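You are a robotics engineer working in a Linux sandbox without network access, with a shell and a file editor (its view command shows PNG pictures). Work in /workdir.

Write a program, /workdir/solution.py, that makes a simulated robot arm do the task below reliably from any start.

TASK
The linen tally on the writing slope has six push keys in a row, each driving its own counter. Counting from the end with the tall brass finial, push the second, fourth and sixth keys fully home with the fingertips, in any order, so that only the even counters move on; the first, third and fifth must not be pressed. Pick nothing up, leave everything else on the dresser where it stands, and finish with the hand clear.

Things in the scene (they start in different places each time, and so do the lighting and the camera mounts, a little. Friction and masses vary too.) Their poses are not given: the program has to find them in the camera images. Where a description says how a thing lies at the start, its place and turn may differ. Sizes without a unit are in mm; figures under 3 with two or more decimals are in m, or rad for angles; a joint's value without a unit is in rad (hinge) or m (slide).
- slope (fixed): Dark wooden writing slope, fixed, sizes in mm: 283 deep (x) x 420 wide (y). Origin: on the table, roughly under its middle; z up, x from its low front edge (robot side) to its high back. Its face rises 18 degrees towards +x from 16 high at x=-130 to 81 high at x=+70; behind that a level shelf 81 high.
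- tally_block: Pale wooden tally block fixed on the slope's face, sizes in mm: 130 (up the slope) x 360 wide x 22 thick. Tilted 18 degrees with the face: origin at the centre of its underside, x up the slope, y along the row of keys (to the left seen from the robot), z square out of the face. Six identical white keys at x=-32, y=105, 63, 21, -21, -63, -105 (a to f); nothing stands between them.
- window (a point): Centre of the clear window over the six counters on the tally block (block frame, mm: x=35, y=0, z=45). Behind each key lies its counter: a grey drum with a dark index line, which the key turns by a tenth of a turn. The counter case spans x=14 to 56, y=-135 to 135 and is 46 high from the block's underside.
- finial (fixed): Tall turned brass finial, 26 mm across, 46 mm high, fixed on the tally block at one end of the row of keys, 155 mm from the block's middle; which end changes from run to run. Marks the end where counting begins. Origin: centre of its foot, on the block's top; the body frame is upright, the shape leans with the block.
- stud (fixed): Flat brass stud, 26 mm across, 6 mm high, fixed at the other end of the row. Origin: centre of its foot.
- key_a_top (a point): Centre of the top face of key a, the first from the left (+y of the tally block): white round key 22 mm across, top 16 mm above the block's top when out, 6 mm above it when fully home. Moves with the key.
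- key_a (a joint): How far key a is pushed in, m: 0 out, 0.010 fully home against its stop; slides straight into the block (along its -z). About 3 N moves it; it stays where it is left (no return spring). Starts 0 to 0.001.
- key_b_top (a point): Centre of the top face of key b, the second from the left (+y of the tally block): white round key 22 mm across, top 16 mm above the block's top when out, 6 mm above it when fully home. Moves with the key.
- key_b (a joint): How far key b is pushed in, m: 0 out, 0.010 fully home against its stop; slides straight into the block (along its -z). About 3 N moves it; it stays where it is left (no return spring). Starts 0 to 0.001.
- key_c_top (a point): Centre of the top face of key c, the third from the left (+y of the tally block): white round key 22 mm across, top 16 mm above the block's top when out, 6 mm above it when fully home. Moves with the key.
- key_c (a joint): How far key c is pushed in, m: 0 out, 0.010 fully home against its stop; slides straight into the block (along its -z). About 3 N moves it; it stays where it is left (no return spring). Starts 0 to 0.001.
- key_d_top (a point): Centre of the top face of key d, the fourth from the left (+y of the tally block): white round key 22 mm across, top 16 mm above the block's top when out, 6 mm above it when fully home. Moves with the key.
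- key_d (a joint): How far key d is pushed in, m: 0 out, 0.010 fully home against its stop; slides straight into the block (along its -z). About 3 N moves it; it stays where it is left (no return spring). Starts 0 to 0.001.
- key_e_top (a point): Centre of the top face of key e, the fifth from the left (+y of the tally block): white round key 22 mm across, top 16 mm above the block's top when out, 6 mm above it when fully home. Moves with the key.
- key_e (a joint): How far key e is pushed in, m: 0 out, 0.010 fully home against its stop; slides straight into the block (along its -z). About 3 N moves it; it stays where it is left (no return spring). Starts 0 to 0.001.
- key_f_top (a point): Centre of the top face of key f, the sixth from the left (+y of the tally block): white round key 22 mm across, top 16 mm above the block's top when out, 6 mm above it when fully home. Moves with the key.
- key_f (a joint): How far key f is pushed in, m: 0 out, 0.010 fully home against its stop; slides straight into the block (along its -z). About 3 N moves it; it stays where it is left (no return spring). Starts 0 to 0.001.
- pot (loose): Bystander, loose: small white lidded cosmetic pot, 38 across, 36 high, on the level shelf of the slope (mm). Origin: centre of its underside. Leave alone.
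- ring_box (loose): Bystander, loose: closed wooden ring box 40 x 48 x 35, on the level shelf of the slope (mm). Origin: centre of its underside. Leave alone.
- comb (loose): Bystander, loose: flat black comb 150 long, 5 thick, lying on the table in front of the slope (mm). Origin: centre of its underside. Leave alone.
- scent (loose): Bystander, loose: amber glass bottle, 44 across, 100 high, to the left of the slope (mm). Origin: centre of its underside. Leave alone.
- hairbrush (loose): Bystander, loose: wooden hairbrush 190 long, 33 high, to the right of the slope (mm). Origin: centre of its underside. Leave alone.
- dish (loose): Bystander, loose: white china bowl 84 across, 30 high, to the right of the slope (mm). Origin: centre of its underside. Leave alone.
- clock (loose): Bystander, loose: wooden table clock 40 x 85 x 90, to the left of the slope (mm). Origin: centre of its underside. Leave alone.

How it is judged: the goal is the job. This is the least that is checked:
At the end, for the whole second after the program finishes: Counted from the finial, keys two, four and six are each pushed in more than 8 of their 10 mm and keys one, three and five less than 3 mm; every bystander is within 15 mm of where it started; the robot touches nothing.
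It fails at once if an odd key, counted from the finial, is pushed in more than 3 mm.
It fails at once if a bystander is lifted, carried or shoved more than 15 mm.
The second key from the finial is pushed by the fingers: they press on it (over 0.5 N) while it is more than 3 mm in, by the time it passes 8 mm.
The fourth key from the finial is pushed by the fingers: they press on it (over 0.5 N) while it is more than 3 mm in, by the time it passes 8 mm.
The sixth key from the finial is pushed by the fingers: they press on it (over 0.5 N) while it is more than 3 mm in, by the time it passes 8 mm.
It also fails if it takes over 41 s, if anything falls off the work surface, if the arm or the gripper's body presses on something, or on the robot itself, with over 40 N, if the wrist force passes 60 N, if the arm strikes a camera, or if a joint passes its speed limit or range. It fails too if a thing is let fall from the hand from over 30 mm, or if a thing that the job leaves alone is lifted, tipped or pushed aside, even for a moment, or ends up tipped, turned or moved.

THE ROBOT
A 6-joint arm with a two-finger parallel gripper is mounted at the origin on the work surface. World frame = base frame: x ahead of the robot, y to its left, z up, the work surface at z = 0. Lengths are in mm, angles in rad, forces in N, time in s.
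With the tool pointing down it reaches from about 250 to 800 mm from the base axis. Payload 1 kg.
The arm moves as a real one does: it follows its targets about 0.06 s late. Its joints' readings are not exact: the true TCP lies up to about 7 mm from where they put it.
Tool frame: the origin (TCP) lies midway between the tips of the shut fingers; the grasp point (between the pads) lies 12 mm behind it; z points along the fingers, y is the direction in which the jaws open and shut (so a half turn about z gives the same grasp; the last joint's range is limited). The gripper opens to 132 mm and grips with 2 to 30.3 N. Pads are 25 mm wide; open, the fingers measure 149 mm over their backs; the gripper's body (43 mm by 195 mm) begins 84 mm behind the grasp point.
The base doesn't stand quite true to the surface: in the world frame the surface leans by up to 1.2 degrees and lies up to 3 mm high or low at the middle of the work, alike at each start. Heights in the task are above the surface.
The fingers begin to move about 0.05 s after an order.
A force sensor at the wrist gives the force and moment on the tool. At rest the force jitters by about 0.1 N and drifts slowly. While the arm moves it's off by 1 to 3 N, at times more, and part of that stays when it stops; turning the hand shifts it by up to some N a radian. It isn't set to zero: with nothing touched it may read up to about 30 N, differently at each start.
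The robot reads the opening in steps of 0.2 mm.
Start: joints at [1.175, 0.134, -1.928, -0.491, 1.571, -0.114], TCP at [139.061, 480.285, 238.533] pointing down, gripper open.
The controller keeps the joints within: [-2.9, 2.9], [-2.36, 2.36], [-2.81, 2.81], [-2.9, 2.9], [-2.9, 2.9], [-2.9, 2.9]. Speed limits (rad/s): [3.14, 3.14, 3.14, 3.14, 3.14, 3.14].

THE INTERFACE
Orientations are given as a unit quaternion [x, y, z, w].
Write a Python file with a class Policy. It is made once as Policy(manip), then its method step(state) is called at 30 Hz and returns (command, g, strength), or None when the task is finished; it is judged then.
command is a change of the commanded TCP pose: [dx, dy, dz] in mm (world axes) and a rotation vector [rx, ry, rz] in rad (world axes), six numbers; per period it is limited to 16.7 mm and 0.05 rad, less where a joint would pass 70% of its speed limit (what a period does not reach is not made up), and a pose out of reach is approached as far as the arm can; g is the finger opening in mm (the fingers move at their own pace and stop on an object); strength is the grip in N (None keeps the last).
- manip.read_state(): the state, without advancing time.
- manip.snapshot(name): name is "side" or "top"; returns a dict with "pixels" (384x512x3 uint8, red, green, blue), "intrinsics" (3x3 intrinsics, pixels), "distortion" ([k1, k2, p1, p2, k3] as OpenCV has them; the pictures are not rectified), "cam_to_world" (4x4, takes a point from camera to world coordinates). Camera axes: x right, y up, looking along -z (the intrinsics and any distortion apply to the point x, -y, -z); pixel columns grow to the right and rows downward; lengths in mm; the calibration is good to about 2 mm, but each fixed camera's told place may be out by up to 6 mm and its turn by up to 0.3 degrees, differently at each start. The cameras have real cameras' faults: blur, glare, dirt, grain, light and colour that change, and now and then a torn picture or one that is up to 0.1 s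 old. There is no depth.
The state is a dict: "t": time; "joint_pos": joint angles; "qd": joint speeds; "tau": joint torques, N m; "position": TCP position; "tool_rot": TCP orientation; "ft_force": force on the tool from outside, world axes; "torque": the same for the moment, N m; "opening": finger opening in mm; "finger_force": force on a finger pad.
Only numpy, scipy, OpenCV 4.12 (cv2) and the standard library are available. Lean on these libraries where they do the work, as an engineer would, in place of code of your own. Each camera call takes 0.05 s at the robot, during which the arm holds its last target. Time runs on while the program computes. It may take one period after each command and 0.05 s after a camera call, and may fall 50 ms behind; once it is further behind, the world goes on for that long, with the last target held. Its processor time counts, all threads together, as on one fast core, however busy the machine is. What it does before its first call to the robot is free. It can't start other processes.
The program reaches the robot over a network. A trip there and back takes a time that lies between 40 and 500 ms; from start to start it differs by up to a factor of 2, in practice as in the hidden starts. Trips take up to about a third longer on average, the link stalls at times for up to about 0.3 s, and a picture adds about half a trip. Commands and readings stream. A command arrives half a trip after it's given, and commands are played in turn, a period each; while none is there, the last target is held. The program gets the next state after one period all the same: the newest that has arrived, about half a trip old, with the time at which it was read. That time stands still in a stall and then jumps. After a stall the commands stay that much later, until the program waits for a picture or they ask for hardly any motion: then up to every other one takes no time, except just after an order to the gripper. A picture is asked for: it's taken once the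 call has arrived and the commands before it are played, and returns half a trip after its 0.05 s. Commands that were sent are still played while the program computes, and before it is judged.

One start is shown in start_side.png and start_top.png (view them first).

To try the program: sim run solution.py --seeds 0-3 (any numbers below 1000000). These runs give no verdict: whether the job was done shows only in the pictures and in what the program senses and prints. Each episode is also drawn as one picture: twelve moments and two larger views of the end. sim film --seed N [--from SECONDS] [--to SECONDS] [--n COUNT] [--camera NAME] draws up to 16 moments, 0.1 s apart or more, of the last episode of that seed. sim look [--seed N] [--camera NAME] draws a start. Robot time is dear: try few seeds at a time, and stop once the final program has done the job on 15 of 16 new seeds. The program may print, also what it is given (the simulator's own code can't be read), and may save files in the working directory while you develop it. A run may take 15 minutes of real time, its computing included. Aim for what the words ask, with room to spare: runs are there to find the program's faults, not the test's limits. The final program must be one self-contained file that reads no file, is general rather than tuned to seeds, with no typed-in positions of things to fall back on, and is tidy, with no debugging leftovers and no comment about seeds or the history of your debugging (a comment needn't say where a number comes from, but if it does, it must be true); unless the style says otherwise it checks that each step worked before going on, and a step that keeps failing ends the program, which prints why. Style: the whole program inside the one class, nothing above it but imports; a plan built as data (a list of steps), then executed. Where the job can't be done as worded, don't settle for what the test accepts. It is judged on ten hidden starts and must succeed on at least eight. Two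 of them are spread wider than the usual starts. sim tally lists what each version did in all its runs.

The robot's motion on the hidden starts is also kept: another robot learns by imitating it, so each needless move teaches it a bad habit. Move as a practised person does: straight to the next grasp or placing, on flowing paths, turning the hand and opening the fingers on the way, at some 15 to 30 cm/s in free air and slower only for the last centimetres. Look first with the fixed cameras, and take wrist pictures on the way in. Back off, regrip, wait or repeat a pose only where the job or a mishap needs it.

View /workdir/start_side.png

View /workdir/start_top.png

```bash
cd /workdir; ls -la; sim --help; sim run --help; sim look --help; sim film --help; nproc; python3 -c "import cv2,scipy,numpy;print(cv2.__version__,scipy.__version__,numpy.__version__)"
```

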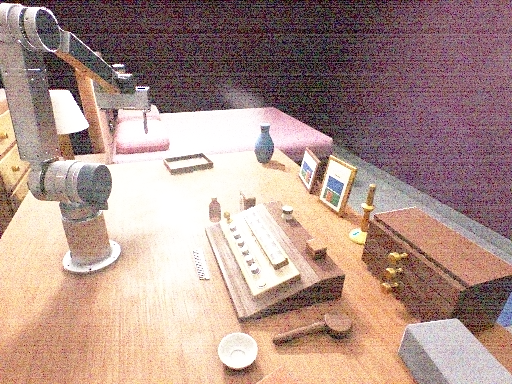

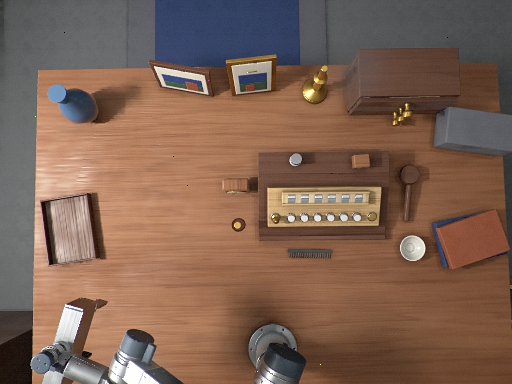

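```text
total 764
drwxr-xr-x  3 agent agent   4096 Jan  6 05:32 .
drwxr-xr-x 23 root  root    4096 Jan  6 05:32 ..
drwxr-xr-x  2 agent agent   4096 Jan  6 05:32 pics
-rw-r--r--  1 agent agent 479142 Jan  1  1970 start_side.png
-rw-r--r--  1 agent agent 289321 Jan  1  1970 start_top.png
usage: sim [-h] {run,look,film,tally} ...

positional arguments:
  {run,look,film,tally}

options:
  -h, --help            show this help message and exit
usage: sim run [-h] [--seeds SEEDS] [--film] program

positional arguments:
  program

options:
  -h, --help     show this help message and exit
  --seeds SEEDS
  --film
usage: sim look [-h] [--seed SEED] [--camera CAMERA]

options:
  -h, --help       show this help message and exit
  --seed SEED
  --camera CAMERA
usage: sim film [-h] [--seed SEED] [--from START] [--to STOP] [--n N]
                [--camera CAMERA]

options:
  -h, --help       show this help message and exit
  --seed SEED
  --from START
  --to STOP
  --n N
  --camera CAMERA
4
4.12.0 1.16.1 2.3.5
```

```bash
cd /workdir; mkdir -p data; cat > probe.py <<'E'
import numpy as np, pickle, time, os
class Policy:
    def __init__(s, m):
        s.m=m; s.n=0
    def step(s, st):
        out={'st':st,'top':[],'side':[]}
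        for i in range(3):
            for c in ('top','side'):
                out[c].append(s.m.snapshot(c))
                print(c, s.m.read_state()['t'])
        print(st)
        for c in ('top','side'):
            print({k:v for k,v in out[c][0].items() if k!='pixels'})
        pickle.dump(out,open('data/p_%d.pkl'%(time.time()*1000),'wb'))
        return None
E
sim run probe.py --seeds 0-1; ls data pics; sim look --seed 2; sim tally
```

```text
seed 0: ran (2.05 s)
  peaks (forces smoothed over 0.04 s; joint_speed as a share of its limit): {'wrist_N': 0.04, 'joint_speed': 0.0}
  printed:
    top 0.0917
    side 0.2167
    top 0.3583
    side 0.4917
    top 0.6167
    side 0.725
    {'t': 0.0, 'joint_pos': array([ 1.1751876 ,  0.13447338, -1.92829293, -0.49061729,  1.57080452,
           -0.11384713]), 'qd': array([ 0.00041653, -0.0002471 ,  0.00289841, -0.00137322, -0.00076349,
            0.0003284 ]), 'tau': array([ -0.06225583, -12.26155037,  12.65823266,  -1.99658557,
            -0.01998671,   0.02273538]), 'position': array([138.97909697, 480.0748106 , 238.05491127]), 'tool_rot': array([ 7.99389651e-01,  6.00812557e-01, -5.85399853e-04,  3.38775947e-04]), 'ft_force': array([  7.48758066,  14.38160814, -24.08858544]), 'torque': array([ 0.35859076, -0.44896817, -0.15536609]), 'finger_force': 0.0, 'opening': 131.874}
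    {'intrinsics': array([[369.616     ,   0.        , 258.42266667],
           [  0.        , 369.728     , 193.20133333],
           [  0.        ,   0.        ,   1.        ]]), 'distortion': array([ 5.900e-03, -4.444e-02, -1.500e-04, -7.000e-05,  3.001e-02]), 'cam_to_world': array([[-7.38187183e-03,  9.97580566e-01, -6.91268540e-02,
             4.48520077e+02],
           [-9.99916532e-01, -8.09683095e-03, -1.00682365e-02,
             2.47075864e+01],
           [-1.06035855e-02,  6.90467617e-02,  9.97557070e-01,
             1.22336596e+03],
           [ 0.00000000e+00,  0.00000000e+00,  0.00000000e+00,
             1.00000000e+00]])}
    {'intrinsics': array([[320.08,   0.  , 248.14],
           [  0.  , 320.08, 198.46],
           [  0.  ,   0.  ,   1.  ]]), 'distortion': array([0.028, 0.   , 0.   , 0.   , 0.   ]), 'cam_to_world': array([[ 9.44243413e-01,  1.54367732e-01, -2.90817778e-01,
             1.97667074e+02],
           [-3.29236740e-01,  4.35323152e-01, -8.37912240e-01,
            -9.19659871e+02],
           [-2.74690011e-03,  8.86941011e-01,  4.61874548e-01,
             6.11858374e+02],
           [ 0.00000000e+00,  0.00000000e+00,  0.00000000e+00,
             1.00000000e+00]])}
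seed 1: ran (2.02 s)
  peaks (forces smoothed over 0.04 s; joint_speed as a share of its limit): {'wrist_N': 0.04, 'joint_speed': 0.0}
  printed:
    top 0.0917
    side 0.2167
    top 0.3333
    side 0.4583
    top 0.575
    side 0.6917
    {'t': 0.0, 'joint_pos': array([ 1.17520954,  0.13449349, -1.92832353, -0.49063913,  1.57081071,
           -0.1137891 ]), 'qd': array([-0.00015216,  0.00015379,  0.0030197 , -0.00106518,  0.00081899,
            0.00104595]), 'tau': array([ -0.04996459, -12.33587541,  12.68628554,  -1.98816817,
             0.04264671,   0.05284555]), 'position': array([138.96465921, 480.07197514, 238.03462757]), 'tool_rot': array([ 7.99400486e-01,  6.00798123e-01, -5.99401609e-04,  3.43431560e-04]), 'ft_force': array([  2.13902893, -13.71719568,  -6.21175069]), 'torque': array([-0.14350159,  0.05401377, -0.15132855]), 'finger_force': 0.0, 'opening': 131.874}
    {'intrinsics': array([[369.616     ,   0.        , 258.42266667],
           [  0.        , 369.728     , 193.20133333],
           [  0.        ,   0.        ,   1.        ]]), 'distortion': array([ 5.900e-03, -4.444e-02, -1.500e-04, -7.000e-05,  3.001e-02]), 'cam_to_world': array([[-2.01915647e-02,  9.96676217e-01, -7.89228706e-02,
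             4.31162026e+02],
           [-9.99682418e-01, -2.13167987e-02, -1.34408959e-02,
             3.50098027e+01],
           [-1.50786042e-02,  7.86264134e-02,  9.96790110e-01,
             1.24468028e+03],
           [ 0.00000000e+00,  0.00000000e+00,  0.00000000e+00,
             1.00000000e+00]])}
    {'intrinsics': array([[320.08,   0.  , 248.14],
           [  0.  , 320.08, 198.46],
           [  0.  ,   0.  ,   1.  ]]), 'distortion': array([0.028, 0.   , 0.   , 0.   , 0.   ]), 'cam_to_world': array([[ 9.38217641e-01,  1.92447464e-01, -2.87596299e-01,
             1.97335114e+02],
           [-3.44260908e-01,  4.34780846e-01, -8.32135832e-01,
            -9.05516110e+02],
           [-3.51010690e-02,  8.79732681e-01,  4.74171198e-01,
             6.26461040e+02],
           [ 0.00000000e+00,  0.00000000e+00,  0.00000000e+00,
             1.00000000e+00]])}
2 run
data:
p_1799213576432.pkl
p_1799213576499.pkl

pics:
picture: /workdir/pics/look_1.png
version 1, probe.py: 2 runs, on seeds 0-1; peak wrist force 0 N, highest fall 0 mm, largest shift of a thing to be left alone 0 mm
The program as it stands hasn't run.
```

```bash
cd /workdir; cat > v.py <<'E'
import pickle,glob,cv2,numpy as np
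rows=[]
for f in sorted(glob.glob('data/p_*.pkl')):
    d=pickle.load(open(f,'rb'))
    a=d['top'][0]['pixels'][130:270,220:420]; b=d['side'][0]['pixels'][180:320,170:370]
    rows.append(np.hstack([cv2.resize(x,None,fx=4,fy=4,interpolation=cv2.INTER_CUBIC) for x in (a,b)]))
cv2.imwrite('o.png',np.vstack(rows)[...,::-1])
E
python3 v.py
```

View /workdir/o.png

View /workdir/pics/look_1.png

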